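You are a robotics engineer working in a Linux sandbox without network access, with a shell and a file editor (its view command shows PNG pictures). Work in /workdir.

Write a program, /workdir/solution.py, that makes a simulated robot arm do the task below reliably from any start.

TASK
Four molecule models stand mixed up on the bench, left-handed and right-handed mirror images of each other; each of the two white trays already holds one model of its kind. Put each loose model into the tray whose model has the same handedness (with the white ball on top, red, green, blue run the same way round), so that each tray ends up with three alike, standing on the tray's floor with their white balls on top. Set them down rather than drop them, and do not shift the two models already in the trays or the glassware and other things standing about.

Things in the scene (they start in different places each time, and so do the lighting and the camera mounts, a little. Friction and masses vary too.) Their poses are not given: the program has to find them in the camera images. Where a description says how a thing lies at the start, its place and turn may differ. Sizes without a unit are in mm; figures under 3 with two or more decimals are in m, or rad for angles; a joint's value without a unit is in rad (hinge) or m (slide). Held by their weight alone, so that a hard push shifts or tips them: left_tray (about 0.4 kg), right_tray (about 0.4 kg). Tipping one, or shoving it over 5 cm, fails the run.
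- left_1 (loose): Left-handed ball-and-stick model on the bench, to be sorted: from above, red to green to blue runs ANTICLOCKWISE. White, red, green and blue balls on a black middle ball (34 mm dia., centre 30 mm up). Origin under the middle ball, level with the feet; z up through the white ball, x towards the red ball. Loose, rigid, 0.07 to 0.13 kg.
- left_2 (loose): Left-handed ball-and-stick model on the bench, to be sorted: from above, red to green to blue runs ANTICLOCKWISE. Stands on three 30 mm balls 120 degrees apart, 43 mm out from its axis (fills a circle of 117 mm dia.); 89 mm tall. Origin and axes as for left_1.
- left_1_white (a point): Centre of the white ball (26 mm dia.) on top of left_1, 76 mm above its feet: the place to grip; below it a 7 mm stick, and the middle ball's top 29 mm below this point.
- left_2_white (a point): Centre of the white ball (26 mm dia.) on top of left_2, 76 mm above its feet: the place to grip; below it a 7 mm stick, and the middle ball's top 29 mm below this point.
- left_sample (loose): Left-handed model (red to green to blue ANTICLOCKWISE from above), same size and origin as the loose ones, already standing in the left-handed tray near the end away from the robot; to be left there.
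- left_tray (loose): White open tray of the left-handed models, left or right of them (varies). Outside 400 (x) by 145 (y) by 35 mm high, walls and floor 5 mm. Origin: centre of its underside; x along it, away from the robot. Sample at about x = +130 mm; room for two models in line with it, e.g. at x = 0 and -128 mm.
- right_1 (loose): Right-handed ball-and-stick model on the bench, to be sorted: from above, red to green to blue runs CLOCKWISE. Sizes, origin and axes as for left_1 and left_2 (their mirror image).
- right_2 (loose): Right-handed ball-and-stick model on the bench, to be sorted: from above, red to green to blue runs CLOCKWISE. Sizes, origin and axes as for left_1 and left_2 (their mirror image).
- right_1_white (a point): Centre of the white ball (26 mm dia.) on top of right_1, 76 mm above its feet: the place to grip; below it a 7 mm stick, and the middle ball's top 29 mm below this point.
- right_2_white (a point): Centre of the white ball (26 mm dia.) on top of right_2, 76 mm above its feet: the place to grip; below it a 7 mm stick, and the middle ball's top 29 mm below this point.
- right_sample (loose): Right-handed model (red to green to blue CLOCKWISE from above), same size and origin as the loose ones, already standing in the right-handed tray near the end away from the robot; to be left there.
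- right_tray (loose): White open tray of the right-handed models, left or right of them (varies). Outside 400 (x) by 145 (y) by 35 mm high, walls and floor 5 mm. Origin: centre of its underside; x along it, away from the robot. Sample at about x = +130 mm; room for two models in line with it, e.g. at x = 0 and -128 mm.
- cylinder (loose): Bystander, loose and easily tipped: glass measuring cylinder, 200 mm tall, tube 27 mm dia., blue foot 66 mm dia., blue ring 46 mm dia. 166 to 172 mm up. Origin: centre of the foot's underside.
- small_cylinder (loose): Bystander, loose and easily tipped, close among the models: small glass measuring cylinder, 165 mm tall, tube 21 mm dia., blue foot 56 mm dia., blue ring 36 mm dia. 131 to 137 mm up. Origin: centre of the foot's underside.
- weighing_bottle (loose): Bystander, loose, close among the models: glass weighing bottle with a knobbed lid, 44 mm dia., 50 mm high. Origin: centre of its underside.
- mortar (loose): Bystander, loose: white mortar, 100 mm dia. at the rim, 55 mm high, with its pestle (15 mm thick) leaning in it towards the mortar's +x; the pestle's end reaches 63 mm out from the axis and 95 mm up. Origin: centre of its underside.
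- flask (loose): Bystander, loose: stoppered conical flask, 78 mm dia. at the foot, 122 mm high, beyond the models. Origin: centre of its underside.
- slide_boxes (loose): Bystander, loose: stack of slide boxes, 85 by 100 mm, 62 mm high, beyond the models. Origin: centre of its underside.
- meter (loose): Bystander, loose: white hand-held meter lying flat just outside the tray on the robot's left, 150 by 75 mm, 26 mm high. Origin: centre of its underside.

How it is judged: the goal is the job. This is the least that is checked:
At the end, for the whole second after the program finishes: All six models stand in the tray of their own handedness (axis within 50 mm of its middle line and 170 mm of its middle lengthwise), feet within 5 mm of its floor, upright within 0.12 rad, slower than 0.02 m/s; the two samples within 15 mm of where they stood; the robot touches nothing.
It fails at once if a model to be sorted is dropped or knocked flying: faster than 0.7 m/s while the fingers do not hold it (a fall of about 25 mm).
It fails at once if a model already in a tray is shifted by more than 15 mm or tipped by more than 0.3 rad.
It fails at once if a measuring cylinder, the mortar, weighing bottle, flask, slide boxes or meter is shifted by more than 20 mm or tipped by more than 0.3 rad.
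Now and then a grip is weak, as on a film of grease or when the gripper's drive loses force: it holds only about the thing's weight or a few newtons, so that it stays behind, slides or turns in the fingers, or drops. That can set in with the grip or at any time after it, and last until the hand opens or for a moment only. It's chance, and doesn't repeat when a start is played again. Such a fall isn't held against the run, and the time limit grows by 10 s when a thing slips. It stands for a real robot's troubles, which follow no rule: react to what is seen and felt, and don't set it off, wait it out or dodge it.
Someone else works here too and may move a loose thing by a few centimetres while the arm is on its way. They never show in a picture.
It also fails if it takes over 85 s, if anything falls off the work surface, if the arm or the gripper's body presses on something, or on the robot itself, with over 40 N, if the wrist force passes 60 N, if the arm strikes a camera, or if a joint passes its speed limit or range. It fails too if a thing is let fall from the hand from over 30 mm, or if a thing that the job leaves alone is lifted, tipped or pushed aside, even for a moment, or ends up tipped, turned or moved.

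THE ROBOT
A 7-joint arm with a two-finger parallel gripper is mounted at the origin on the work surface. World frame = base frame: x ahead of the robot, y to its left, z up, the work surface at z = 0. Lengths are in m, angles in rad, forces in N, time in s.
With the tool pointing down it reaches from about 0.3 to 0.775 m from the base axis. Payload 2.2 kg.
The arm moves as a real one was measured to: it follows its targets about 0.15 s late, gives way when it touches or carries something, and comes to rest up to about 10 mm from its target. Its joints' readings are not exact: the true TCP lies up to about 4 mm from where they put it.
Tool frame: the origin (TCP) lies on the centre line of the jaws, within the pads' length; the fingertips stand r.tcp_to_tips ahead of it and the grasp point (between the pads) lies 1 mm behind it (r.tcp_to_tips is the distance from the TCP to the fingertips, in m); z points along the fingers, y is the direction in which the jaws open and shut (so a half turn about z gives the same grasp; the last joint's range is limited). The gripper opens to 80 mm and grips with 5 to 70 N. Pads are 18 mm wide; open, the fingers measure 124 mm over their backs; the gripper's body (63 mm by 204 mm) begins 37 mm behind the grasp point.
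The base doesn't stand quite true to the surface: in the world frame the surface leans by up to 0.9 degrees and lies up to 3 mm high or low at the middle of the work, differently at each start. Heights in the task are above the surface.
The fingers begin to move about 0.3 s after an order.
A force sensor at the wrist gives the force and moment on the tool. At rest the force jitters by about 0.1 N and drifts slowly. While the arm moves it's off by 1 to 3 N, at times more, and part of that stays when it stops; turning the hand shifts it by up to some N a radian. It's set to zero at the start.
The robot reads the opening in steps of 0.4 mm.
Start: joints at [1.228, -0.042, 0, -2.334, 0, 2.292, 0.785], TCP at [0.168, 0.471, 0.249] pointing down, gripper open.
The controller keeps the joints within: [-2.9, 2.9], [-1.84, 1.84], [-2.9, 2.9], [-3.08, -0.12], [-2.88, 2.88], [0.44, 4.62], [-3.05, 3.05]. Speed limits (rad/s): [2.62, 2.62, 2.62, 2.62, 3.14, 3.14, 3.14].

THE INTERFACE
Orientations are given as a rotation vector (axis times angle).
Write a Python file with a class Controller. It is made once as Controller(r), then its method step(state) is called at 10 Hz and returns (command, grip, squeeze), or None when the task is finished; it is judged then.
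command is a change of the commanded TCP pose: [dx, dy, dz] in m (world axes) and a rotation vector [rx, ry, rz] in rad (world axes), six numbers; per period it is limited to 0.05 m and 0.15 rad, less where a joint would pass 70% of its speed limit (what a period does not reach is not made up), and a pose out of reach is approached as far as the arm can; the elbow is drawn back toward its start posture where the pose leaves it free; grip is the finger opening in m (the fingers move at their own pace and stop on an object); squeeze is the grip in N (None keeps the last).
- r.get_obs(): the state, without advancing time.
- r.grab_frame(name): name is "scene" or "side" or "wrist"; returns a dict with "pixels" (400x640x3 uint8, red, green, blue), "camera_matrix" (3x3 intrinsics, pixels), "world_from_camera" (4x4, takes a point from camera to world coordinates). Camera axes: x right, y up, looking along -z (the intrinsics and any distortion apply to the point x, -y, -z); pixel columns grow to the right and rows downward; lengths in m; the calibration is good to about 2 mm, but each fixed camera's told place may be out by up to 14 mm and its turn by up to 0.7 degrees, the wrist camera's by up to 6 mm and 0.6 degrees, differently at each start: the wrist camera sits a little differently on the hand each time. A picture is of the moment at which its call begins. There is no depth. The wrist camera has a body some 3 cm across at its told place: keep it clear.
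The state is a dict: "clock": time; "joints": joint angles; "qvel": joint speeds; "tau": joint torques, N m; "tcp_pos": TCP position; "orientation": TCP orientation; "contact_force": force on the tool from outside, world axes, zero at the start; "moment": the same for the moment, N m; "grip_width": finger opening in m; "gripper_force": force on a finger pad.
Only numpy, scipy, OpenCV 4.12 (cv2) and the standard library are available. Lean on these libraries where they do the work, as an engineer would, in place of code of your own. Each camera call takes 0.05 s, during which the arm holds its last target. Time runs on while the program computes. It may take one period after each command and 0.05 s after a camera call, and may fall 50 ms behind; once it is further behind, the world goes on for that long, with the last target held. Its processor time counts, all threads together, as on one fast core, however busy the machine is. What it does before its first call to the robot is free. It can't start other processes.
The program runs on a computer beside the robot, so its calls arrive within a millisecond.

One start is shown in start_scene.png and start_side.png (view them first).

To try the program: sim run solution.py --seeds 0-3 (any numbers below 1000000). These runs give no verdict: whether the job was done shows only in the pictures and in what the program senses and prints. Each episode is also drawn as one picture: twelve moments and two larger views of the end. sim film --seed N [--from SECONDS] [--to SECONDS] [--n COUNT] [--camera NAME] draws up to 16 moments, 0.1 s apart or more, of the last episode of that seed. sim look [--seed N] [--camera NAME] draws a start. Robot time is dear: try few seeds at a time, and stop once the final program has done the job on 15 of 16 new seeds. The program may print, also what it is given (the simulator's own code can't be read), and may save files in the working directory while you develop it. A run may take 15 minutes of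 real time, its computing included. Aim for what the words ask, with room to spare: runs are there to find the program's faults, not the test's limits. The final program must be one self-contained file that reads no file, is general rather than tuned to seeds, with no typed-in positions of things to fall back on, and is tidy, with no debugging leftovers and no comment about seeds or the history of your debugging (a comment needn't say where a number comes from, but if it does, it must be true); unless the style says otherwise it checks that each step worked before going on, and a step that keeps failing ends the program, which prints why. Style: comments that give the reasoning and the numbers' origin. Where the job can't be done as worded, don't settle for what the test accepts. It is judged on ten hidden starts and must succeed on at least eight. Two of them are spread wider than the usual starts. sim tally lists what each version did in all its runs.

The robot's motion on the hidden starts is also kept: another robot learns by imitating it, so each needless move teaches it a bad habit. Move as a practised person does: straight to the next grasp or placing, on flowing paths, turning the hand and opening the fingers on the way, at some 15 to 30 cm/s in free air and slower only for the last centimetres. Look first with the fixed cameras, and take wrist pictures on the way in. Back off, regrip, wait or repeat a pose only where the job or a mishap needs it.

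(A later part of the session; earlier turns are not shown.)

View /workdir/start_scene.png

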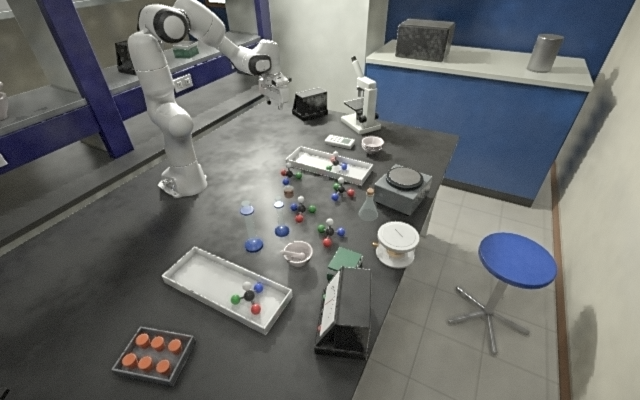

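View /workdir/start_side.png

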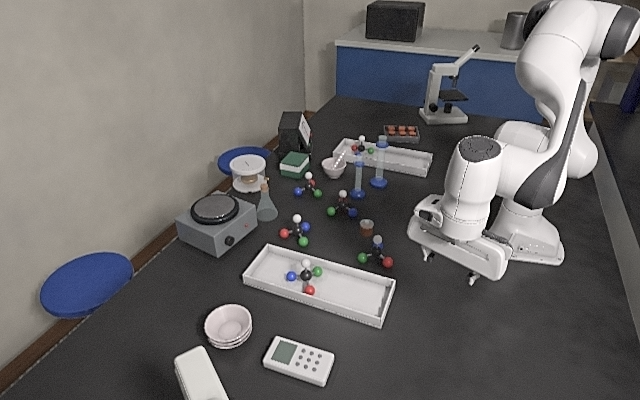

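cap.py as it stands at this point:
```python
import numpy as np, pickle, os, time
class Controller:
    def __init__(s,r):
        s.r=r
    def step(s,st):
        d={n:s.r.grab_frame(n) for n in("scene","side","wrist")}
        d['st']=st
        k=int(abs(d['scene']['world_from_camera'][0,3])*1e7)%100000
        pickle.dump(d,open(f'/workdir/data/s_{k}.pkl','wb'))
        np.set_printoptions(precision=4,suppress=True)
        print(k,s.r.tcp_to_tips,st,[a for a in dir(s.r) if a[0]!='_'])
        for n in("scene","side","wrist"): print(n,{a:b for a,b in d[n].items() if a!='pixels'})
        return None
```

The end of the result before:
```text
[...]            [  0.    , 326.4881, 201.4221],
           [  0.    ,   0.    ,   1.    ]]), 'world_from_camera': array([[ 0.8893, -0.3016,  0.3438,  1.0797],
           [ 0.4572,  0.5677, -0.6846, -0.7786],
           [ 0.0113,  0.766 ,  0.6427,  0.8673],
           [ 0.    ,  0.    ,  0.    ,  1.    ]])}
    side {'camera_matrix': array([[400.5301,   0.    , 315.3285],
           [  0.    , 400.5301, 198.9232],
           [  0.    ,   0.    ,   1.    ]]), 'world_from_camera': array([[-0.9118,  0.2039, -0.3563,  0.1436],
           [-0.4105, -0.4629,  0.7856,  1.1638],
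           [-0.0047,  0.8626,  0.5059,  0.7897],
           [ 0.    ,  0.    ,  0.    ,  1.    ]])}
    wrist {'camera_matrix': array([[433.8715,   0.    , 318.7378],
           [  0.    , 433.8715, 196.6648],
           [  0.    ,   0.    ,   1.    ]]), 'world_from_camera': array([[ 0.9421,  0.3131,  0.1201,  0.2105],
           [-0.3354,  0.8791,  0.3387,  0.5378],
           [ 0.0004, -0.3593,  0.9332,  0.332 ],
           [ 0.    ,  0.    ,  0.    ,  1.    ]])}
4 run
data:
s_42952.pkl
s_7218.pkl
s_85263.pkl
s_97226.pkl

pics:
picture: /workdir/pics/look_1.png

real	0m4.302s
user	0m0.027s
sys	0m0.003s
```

```bash
cd /workdir; cat > cap.py <<'E'
import numpy as np, pickle
class Controller:
    def __init__(s,r):
        s.r=r
    def step(s,st):
        d={n:s.r.grab_frame(n) for n in("scene","side","wrist")}
        d['st']=st
        k=int(abs(d['scene']['world_from_camera'][0,3])*1e7)%100000
        pickle.dump(d,open(f'/workdir/data/s_{k}.pkl','wb'))
        print("KEY",k)
        return None
E
cd data; mv s_42952.pkl f0.pkl; mv s_7218.pkl f1.pkl; mv s_85263.pkl f2.pkl; mv s_97226.pkl f3.pkl; cd ..
sim run cap.py --seeds 4-23 | awk '/^seed/{s=$2+0} /KEY/{system("mv data/s_"$2".pkl data/f"s".pkl")}'; ls data
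cat > v.py <<'E'
import pickle,cv2,numpy as np,sys
rows=[]
for s in sys.argv[1:]:
    d=pickle.load(open(f'data/f{s}.pkl','rb'))
    a=d['scene']['pixels'][120:345,140:420]; b=d['side']['pixels'][115:340,200:480]
    rows.append(cv2.resize(np.hstack([a,b]),None,fx=3,fy=3,interpolation=cv2.INTER_CUBIC))
cv2.imwrite('o.png',np.vstack(rows)[...,::-1])
E
python3 v.py 0 1
```

View /workdir/o.png

View /workdir/pics/look_1.png

```text
f0.pkl
f1.pkl
f10.pkl
f11.pkl
f12.pkl
f13.pkl
f14.pkl
f15.pkl
f16.pkl
f17.pkl
f18.pkl
f19.pkl
f2.pkl
f20.pkl
f21.pkl
f22.pkl
f23.pkl
f3.pkl
f4.pkl
f5.pkl
f6.pkl
f7.pkl
f8.pkl
f9.pkl
```

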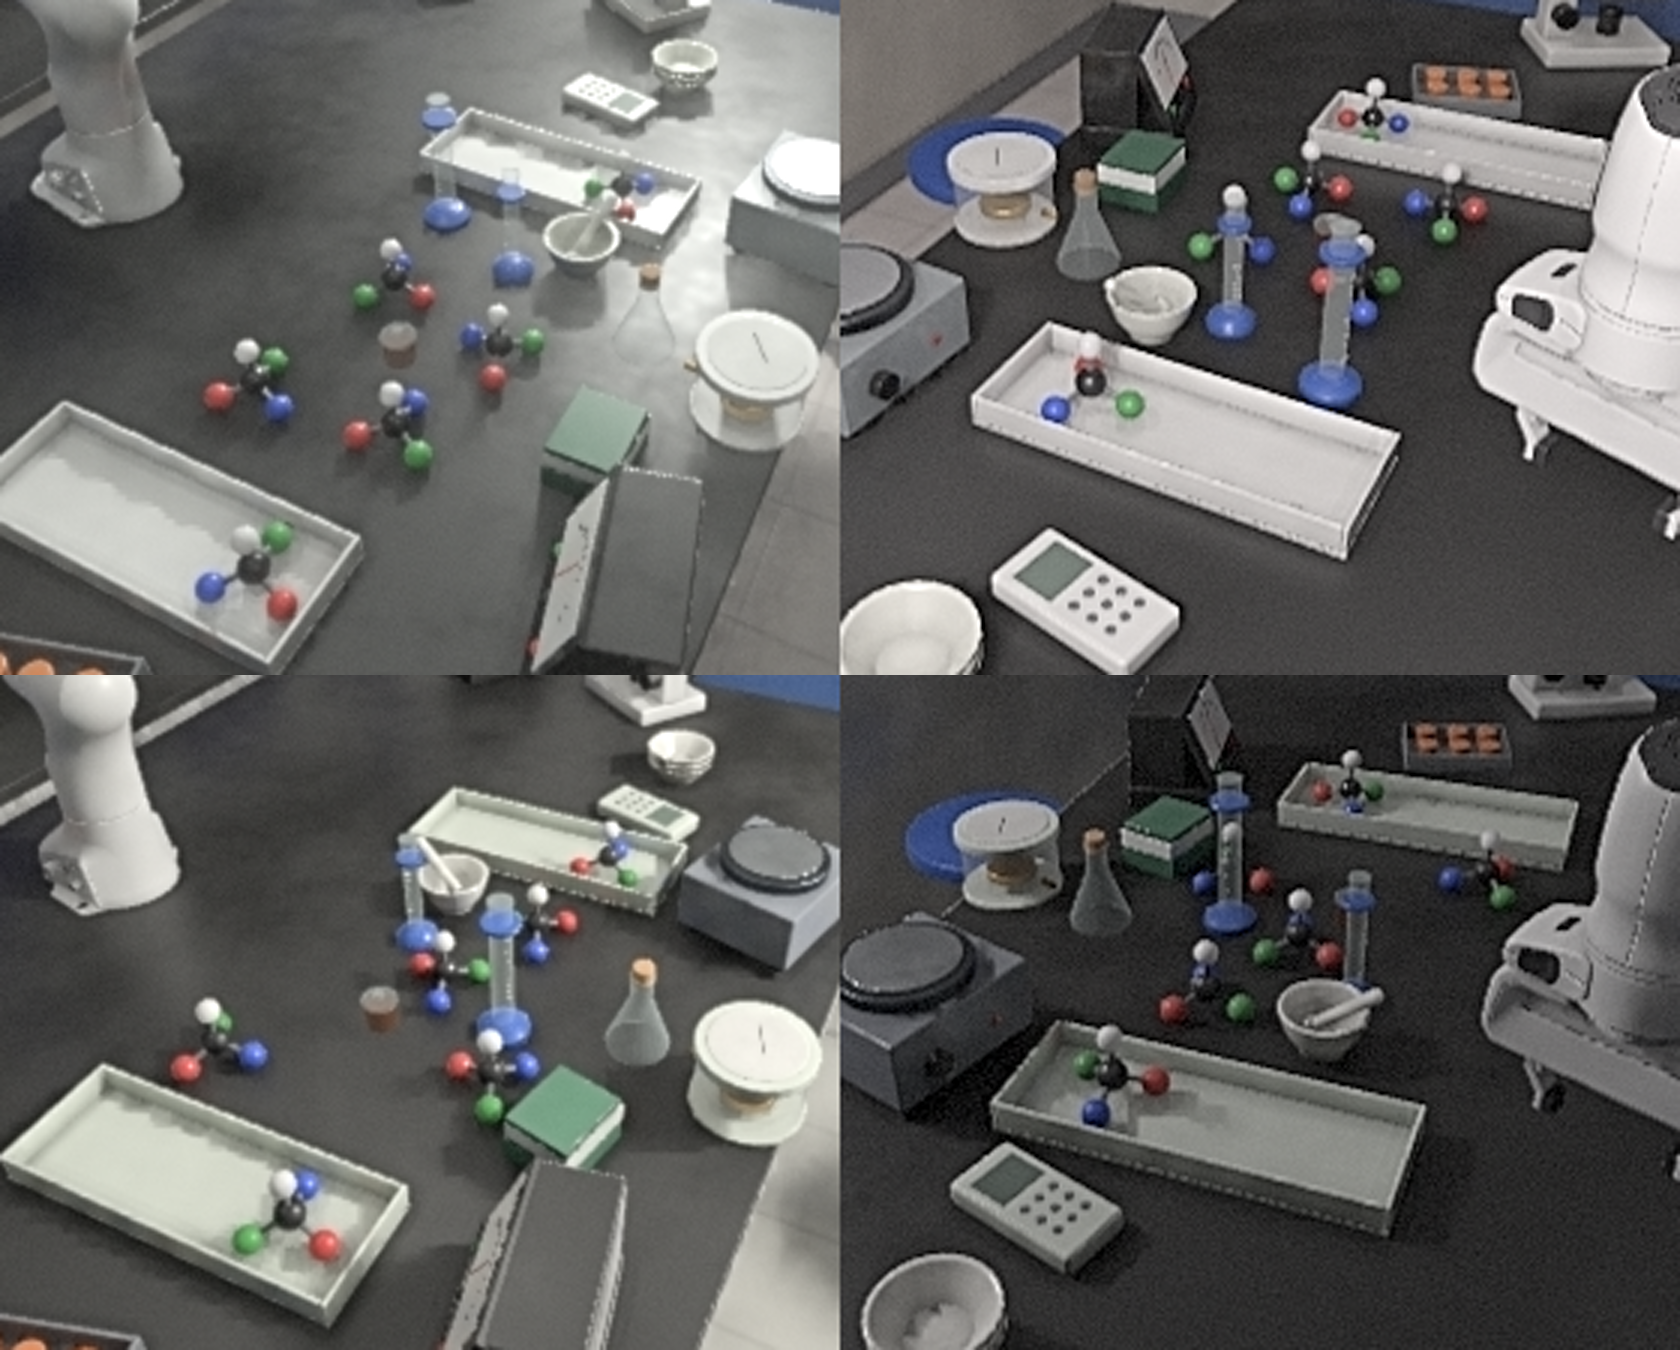

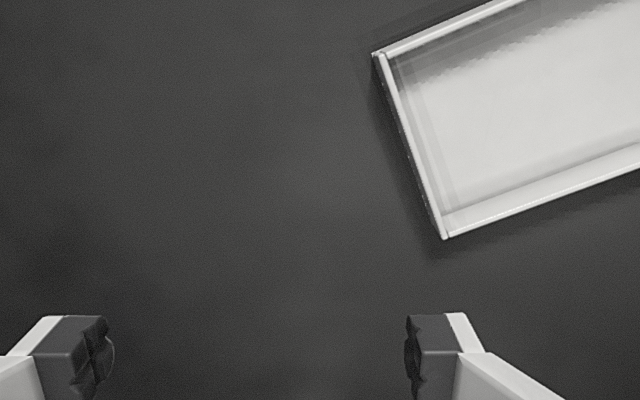

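```bash
cd /workdir; cat > top.py <<'E'
import pickle,cv2,numpy as np,sys
def top(f,z=0.015,res=0.0025):
    xs=np.arange(0.95,0.1,-res); ys=np.arange(0.65,-0.65,-res)
    X,Y=np.meshgrid(xs,ys,indexing='ij')
    P=np.stack([X,Y,0*X+z],-1); T=f['world_from_camera']; c=(P-T[:3,3])@T[:3,:3]*[1,-1,-1]; u=c@f['camera_matrix'].T
    im=cv2.remap(f['pixels'],(u[...,0]/u[...,2]).astype('f'),(u[...,1]/u[...,2]).astype('f'),cv2.INTER_LINEAR)
    for x in np.arange(.2,.95,.1):
        for y in np.arange(-.6,.65,.1): cv2.circle(im,(int((0.65-y)/res),int((0.95-x)/res)),1,(255,255,0))
    return im
ims=[top(pickle.load(open(f'data/f{s}.pkl','rb'))['scene']) for s in range(int(sys.argv[1]),int(sys.argv[1])+12)]
cv2.imwrite(sys.argv[2],np.vstack([np.hstack(ims[i:i+3]) for i in range(0,12,3)])[...,::-1])
E
python3 top.py 0 o.png; python3 top.py 12 o2.png
```

View /workdir/o.png

View /workdir/o2.png

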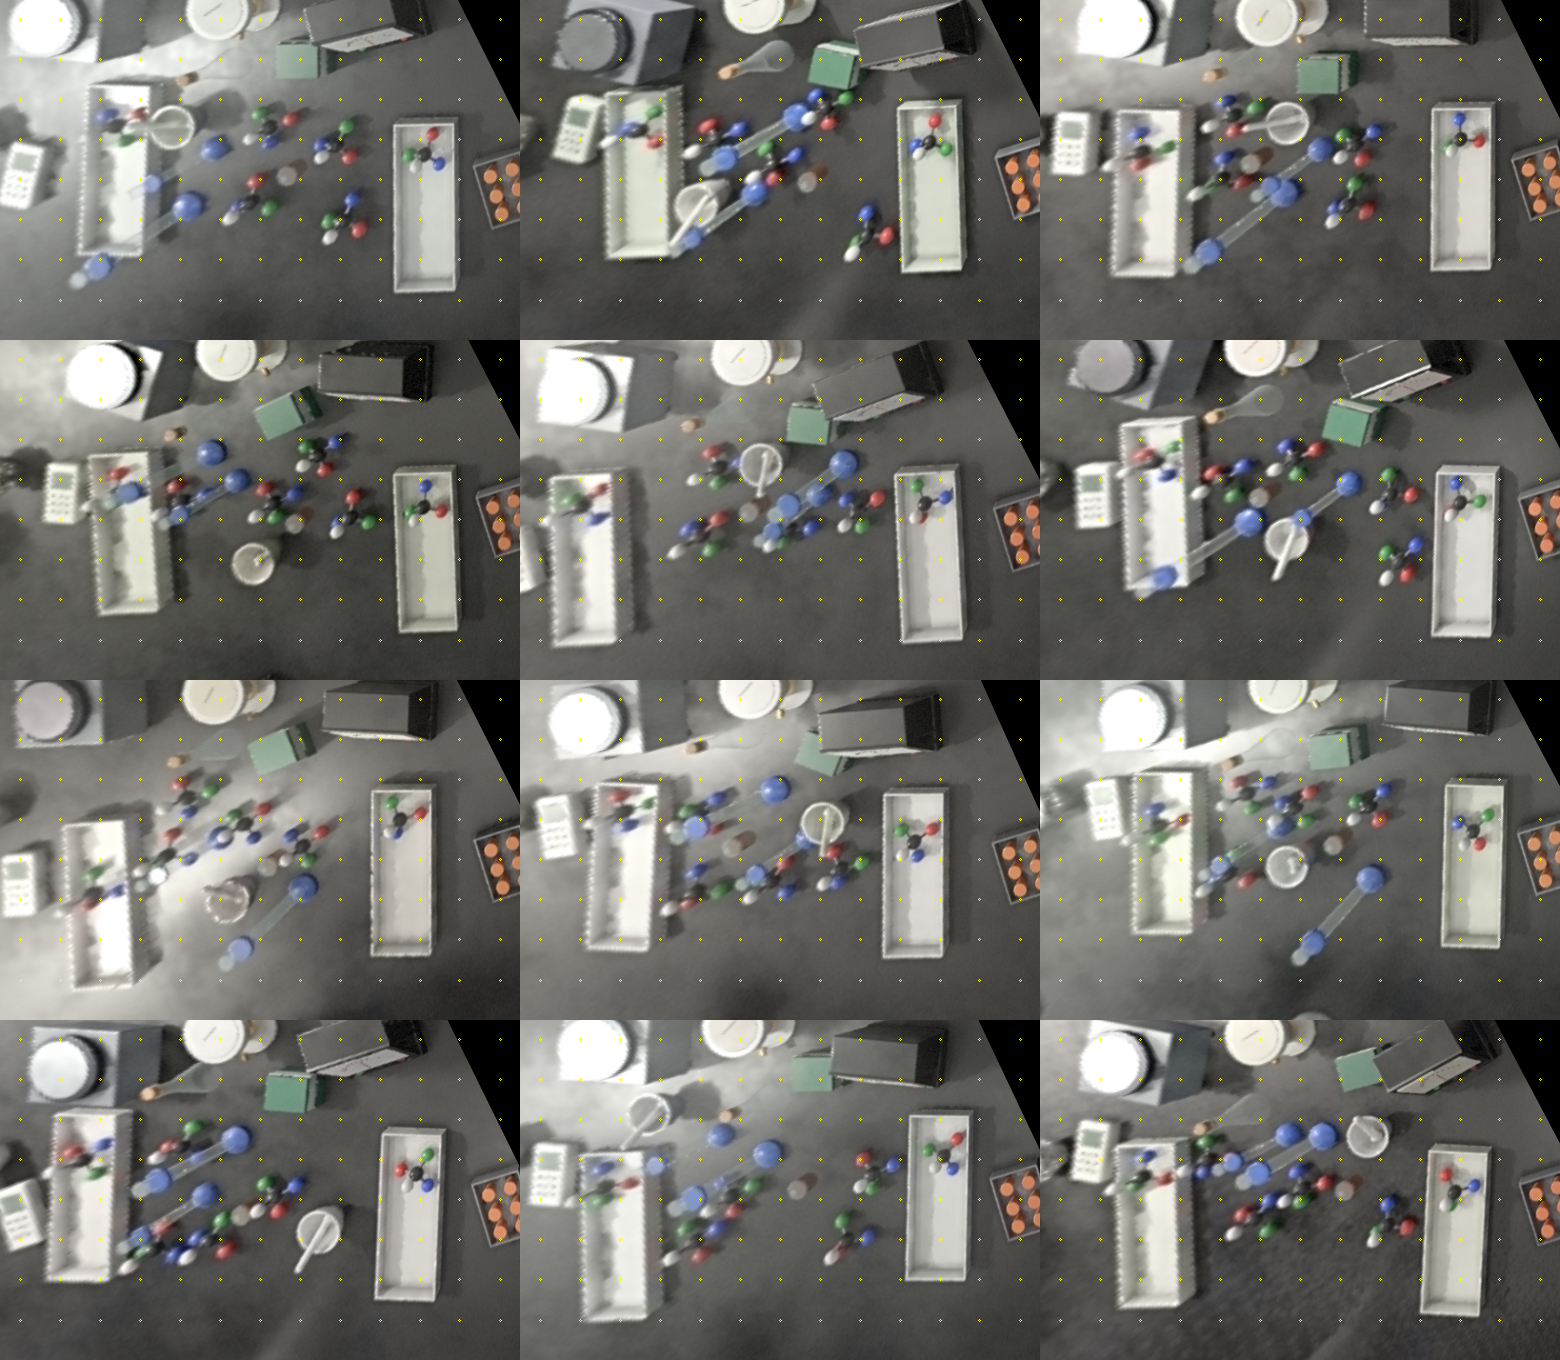

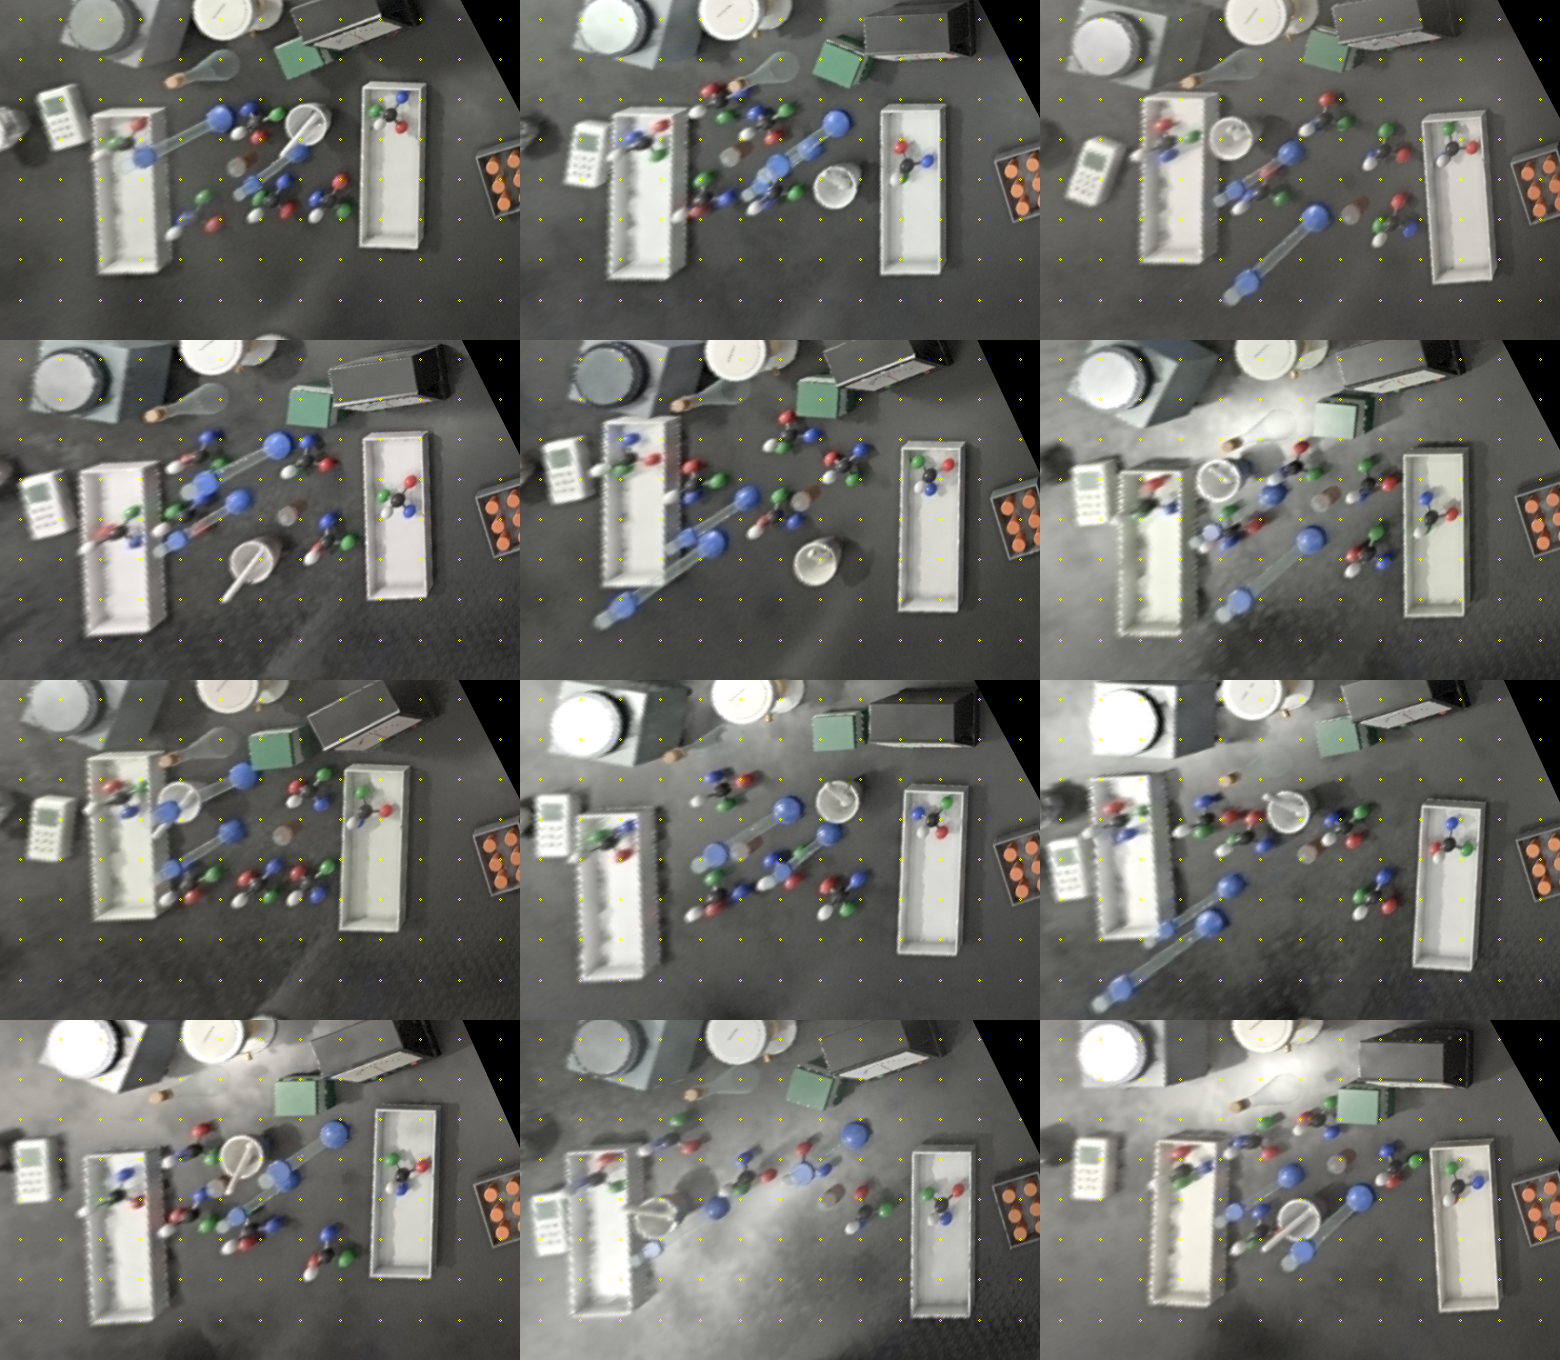

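```bash
cd /workdir; cat > w.py <<'E'
import pickle,cv2,numpy as np
from scipy.spatial.transform import Rotation as R
D=[pickle.load(open(f'data/f{s}.pkl','rb')) for s in range(24)]
ims=[d['wrist']['pixels'][250:] for d in D]
cv2.imwrite('o.png',np.vstack([np.hstack(ims[i:i+3]) for i in range(0,24,3)])[...,::-1])
d=D[0]; Rt=R.from_rotvec(d['st']['orientation']).as_matrix(); T=d['wrist']['world_from_camera']
np.set_printoptions(precision=4,suppress=True)
print(Rt,Rt.T@T[:3,:3],Rt.T@(T[:3,3]-d['st']['tcp_pos']))
cv2.imwrite('o2.png',np.vstack([cv2.resize(np.hstack([D[k]['wrist']['pixels'][280:,:180],D[k]['wrist']['pixels'][280:,380:600]]),None,fx=4,fy=4,interpolation=cv2.INTER_CUBIC) for k in (0,1)])[...,::-1])
E
python3 w.py
```

View /workdir/o.png

View /workdir/o2.png

```text
[[ 0.3361  0.9418 -0.0008]
 [ 0.9418 -0.3361 -0.0023]
 [-0.0025  0.     -1.    ]] [[ 0.0009  0.9341  0.357 ]
 [ 1.     -0.0006 -0.0007]
 [-0.0004  0.357  -0.9341]] [ 0.0783  0.0174 -0.0839]
```

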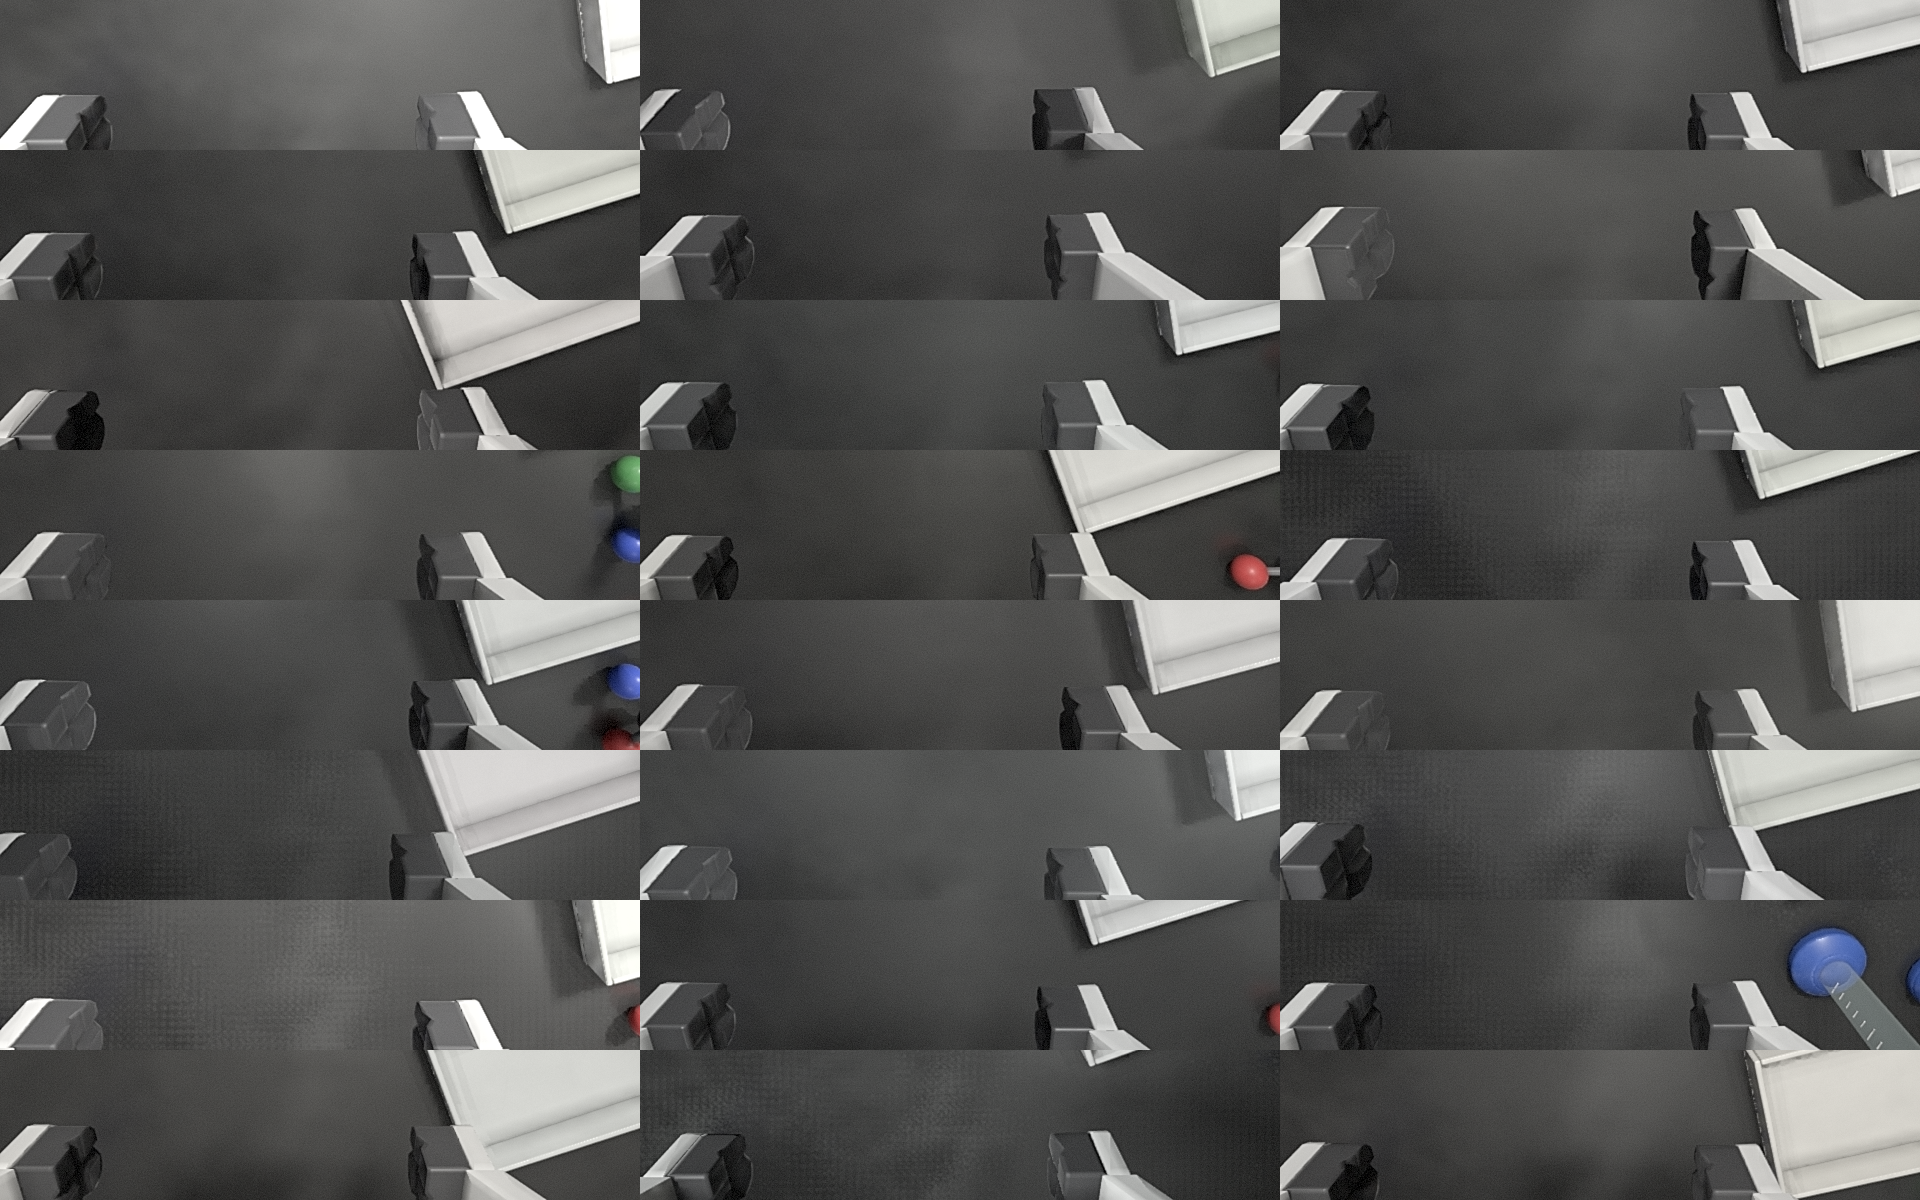

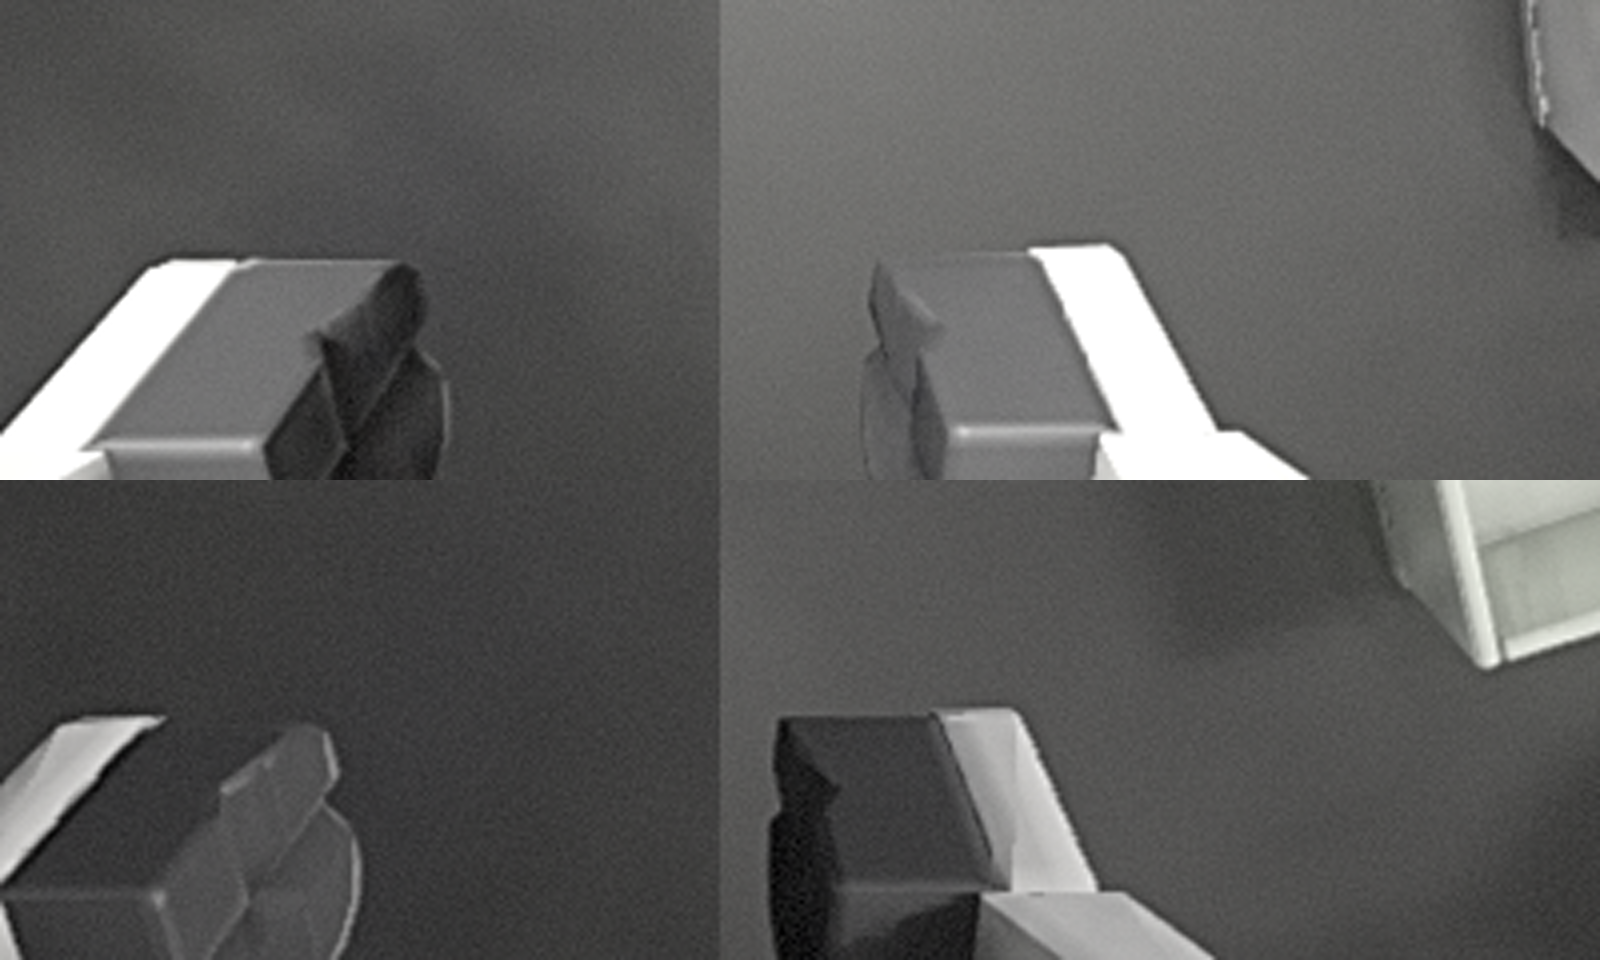

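```bash
cd /workdir; cat > w.py <<'E'
import pickle,cv2,numpy as np
from scipy.spatial.transform import Rotation as R
D=[pickle.load(open(f'data/f{s}.pkl','rb')) for s in range(24)]
np.set_printoptions(precision=4,suppress=True)
d=D[0]; Rt=R.from_rotvec(d['st']['orientation']).as_matrix(); T=d['wrist']['world_from_camera']
Rc=Rt.T@T[:3,:3]*[1,-1,-1]; pc=Rt.T@(T[:3,3]-d['st']['tcp_pos']); K=d['wrist']['camera_matrix']
def proj(P):
    u=(P-pc)@Rc@K.T; return u[...,:2]/u[...,2:]
out=[];ims=[]
for d in D:
    g=np.log(cv2.GaussianBlur(cv2.cvtColor(d['wrist']['pixels'],cv2.COLOR_RGB2GRAY).astype('f'),(0,0),.7)+10)
    im=d['wrist']['pixels'].copy(); o=[]
    for s in(-1,1):
        c=np.array([.009,s*.051,.008]); u0=proj(c)
        e=.0005
        seam=c-np.linspace(.001,.012,8)[:,None]*[0,0,1]; tip=c+np.linspace(.001,.004,4)[:,None]*[0,s,0]
        f=lambda P: sum(cv2.getRectSubPix(g,(81,81),tuple(map(float,u))) for u in proj(P))/len(P)
        a=f(seam+[0,s*.001,0])-f(seam-[0,s*.001,0]); b=f(tip-[0,0,e*1.5])-f(tip+[0,0,e*1.5])
        sc=np.clip(a,0,9)*np.clip(b,0,9)
        _,m,_,l=cv2.minMaxLoc(sc); u=u0+l-40
        r=Rc@np.linalg.solve(K,[*u,1]); P=pc+r*(0.008-pc[2])/r[2]; o+=[*u,*P[:2],m]
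        cv2.circle(im,tuple(np.round(u).astype(int)),3,(255,0,0))
    out.append(o); ims.append(im[280:])
out=np.array(out);print(out,out.mean(0),out.std(0),(out.max(0)+out.min(0))/2,sep='\n')
cv2.imwrite('o.png',np.vstack([np.hstack(ims[i:i+3]) for i in range(0,24,3)])[...,::-1])
rows=[]
for s in (1,6,22,13):
    d=D[s]; a=np.hstack([d['scene']['pixels'][130:345,190:400],d['side']['pixels'][115:330,230:450]])
    f=cv2.GaussianBlur(a.astype('f'),(0,0),.6)
    c=np.stack([(f[...,i]-np.maximum(f[...,i-1],f[...,i-2]))/(f[...,i]+20) for i in range(3)],-1)
    rows.append(cv2.resize(np.hstack([a,np.clip(c*700,0,255).astype('u1')]),None,fx=2,fy=2,interpolation=0))
cv2.imwrite('o2.png',np.vstack(rows)[...,::-1])
E
python3 w.py
```

View /workdir/o.png

View /workdir/o2.png

```text
[[ 60.6412 344.6875   0.0018  -0.0497   0.8951 460.0595 340.8657   0.0031
    0.0542   0.6385]
 [ 36.6412 338.6875   0.0037  -0.0555   1.5775 432.0595 336.8657   0.0043
    0.0469   0.4986]
 [ 63.6412 339.6875   0.0034  -0.0486   1.2984 451.0595 341.8657   0.0027
    0.0519   1.0791]
 [ 48.6412 332.6875   0.0056  -0.052    1.3849 454.0595 330.8657   0.0062
    0.0523   1.1621]
 [ 62.6412 315.6875   0.0108  -0.0473   1.3729 444.0595 311.8657   0.012
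    0.0492   0.9982]
 [ 62.6412 306.6875   0.0135  -0.0467   1.2633 453.0595 307.8657   0.0132
    0.0513   0.8405]
 [ 52.6412 339.6875   0.0034  -0.0515   0.6544 464.0595 336.8657   0.0043
    0.0551   1.9861]
 [ 43.6412 331.6875   0.0059  -0.0532   1.1654 444.0595 329.8657   0.0065
    0.0497   1.0969]
 [ 44.6412 333.6875   0.0053  -0.0531   1.0605 441.0595 335.8657   0.0046
    0.0491   1.1645]
 [ 61.6412 331.6875   0.0059  -0.0486   1.2603 460.0595 331.8657   0.0059
    0.0539   0.8487]
 [ 49.6412 334.6875   0.005   -0.0519   1.3227 428.0595 331.8657   0.0059
    0.0457   0.8858]
 [ 69.6412 337.6875   0.004   -0.0469   1.391  452.0595 339.8657   0.0034
    0.0521   1.0743]
 [ 40.6412 329.6875   0.0065  -0.0539   1.3779 452.0595 328.8657   0.0068
    0.0517   1.1571]
 [ 61.6412 333.6875   0.0053  -0.0487   1.3023 463.0595 334.8657   0.005
    0.0548   0.8322]
 [ 60.6412 339.6875   0.0034  -0.0494   1.2788 455.0595 338.8657   0.0037
    0.0529   0.8585]
 [ 18.6412 332.6875   0.0056  -0.0597   0.9121 430.0595 331.8657   0.0059
    0.0462   0.6972]
 [ 45.6412 344.6875   0.0018  -0.0536   1.1852 446.0595 345.8657   0.0015
    0.0508   0.6348]
 [ 37.6412 321.6875   0.009   -0.0541   1.0568 453.0595 326.8657   0.0075
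    0.0519   0.1597]
 [ 51.6412 347.6875   0.0008  -0.0523   1.0758 455.0595 349.8657   0.0002
    0.0533   0.7697]
 [ 42.6412 331.6875   0.0059  -0.0535   1.1524 435.0595 334.8657   0.005
    0.0476   1.0288]
 [ 49.6412 332.6875   0.0056  -0.0518   1.2831 452.0595 330.8657   0.0062
    0.0518   1.035 ]
 [ 50.6412 323.6875   0.0084  -0.0509   1.044  450.0595 325.8657   0.0078
    0.0511   0.2582]
 [ 63.6412 333.6875   0.0053  -0.0482   0.5534 450.0595 330.8657   0.0062
    0.0513   1.7407]
 [ 46.6412 341.6875   0.0027  -0.0532   1.1576 458.0595 343.8657   0.0021
    0.0538   1.2388]]
[ 51.0995 333.3542   0.0054  -0.0514   1.1678 449.3095 333.324    0.0054
   0.0512   0.9452]
[11.3907  9.0768  0.0028  0.003   0.2312  9.8203  9.2285  0.0029  0.0026
  0.3891]
[ 44.1412 327.1875   0.0072  -0.0532   1.0654 446.0595 328.8657   0.0067
   0.0504   1.0729]
```

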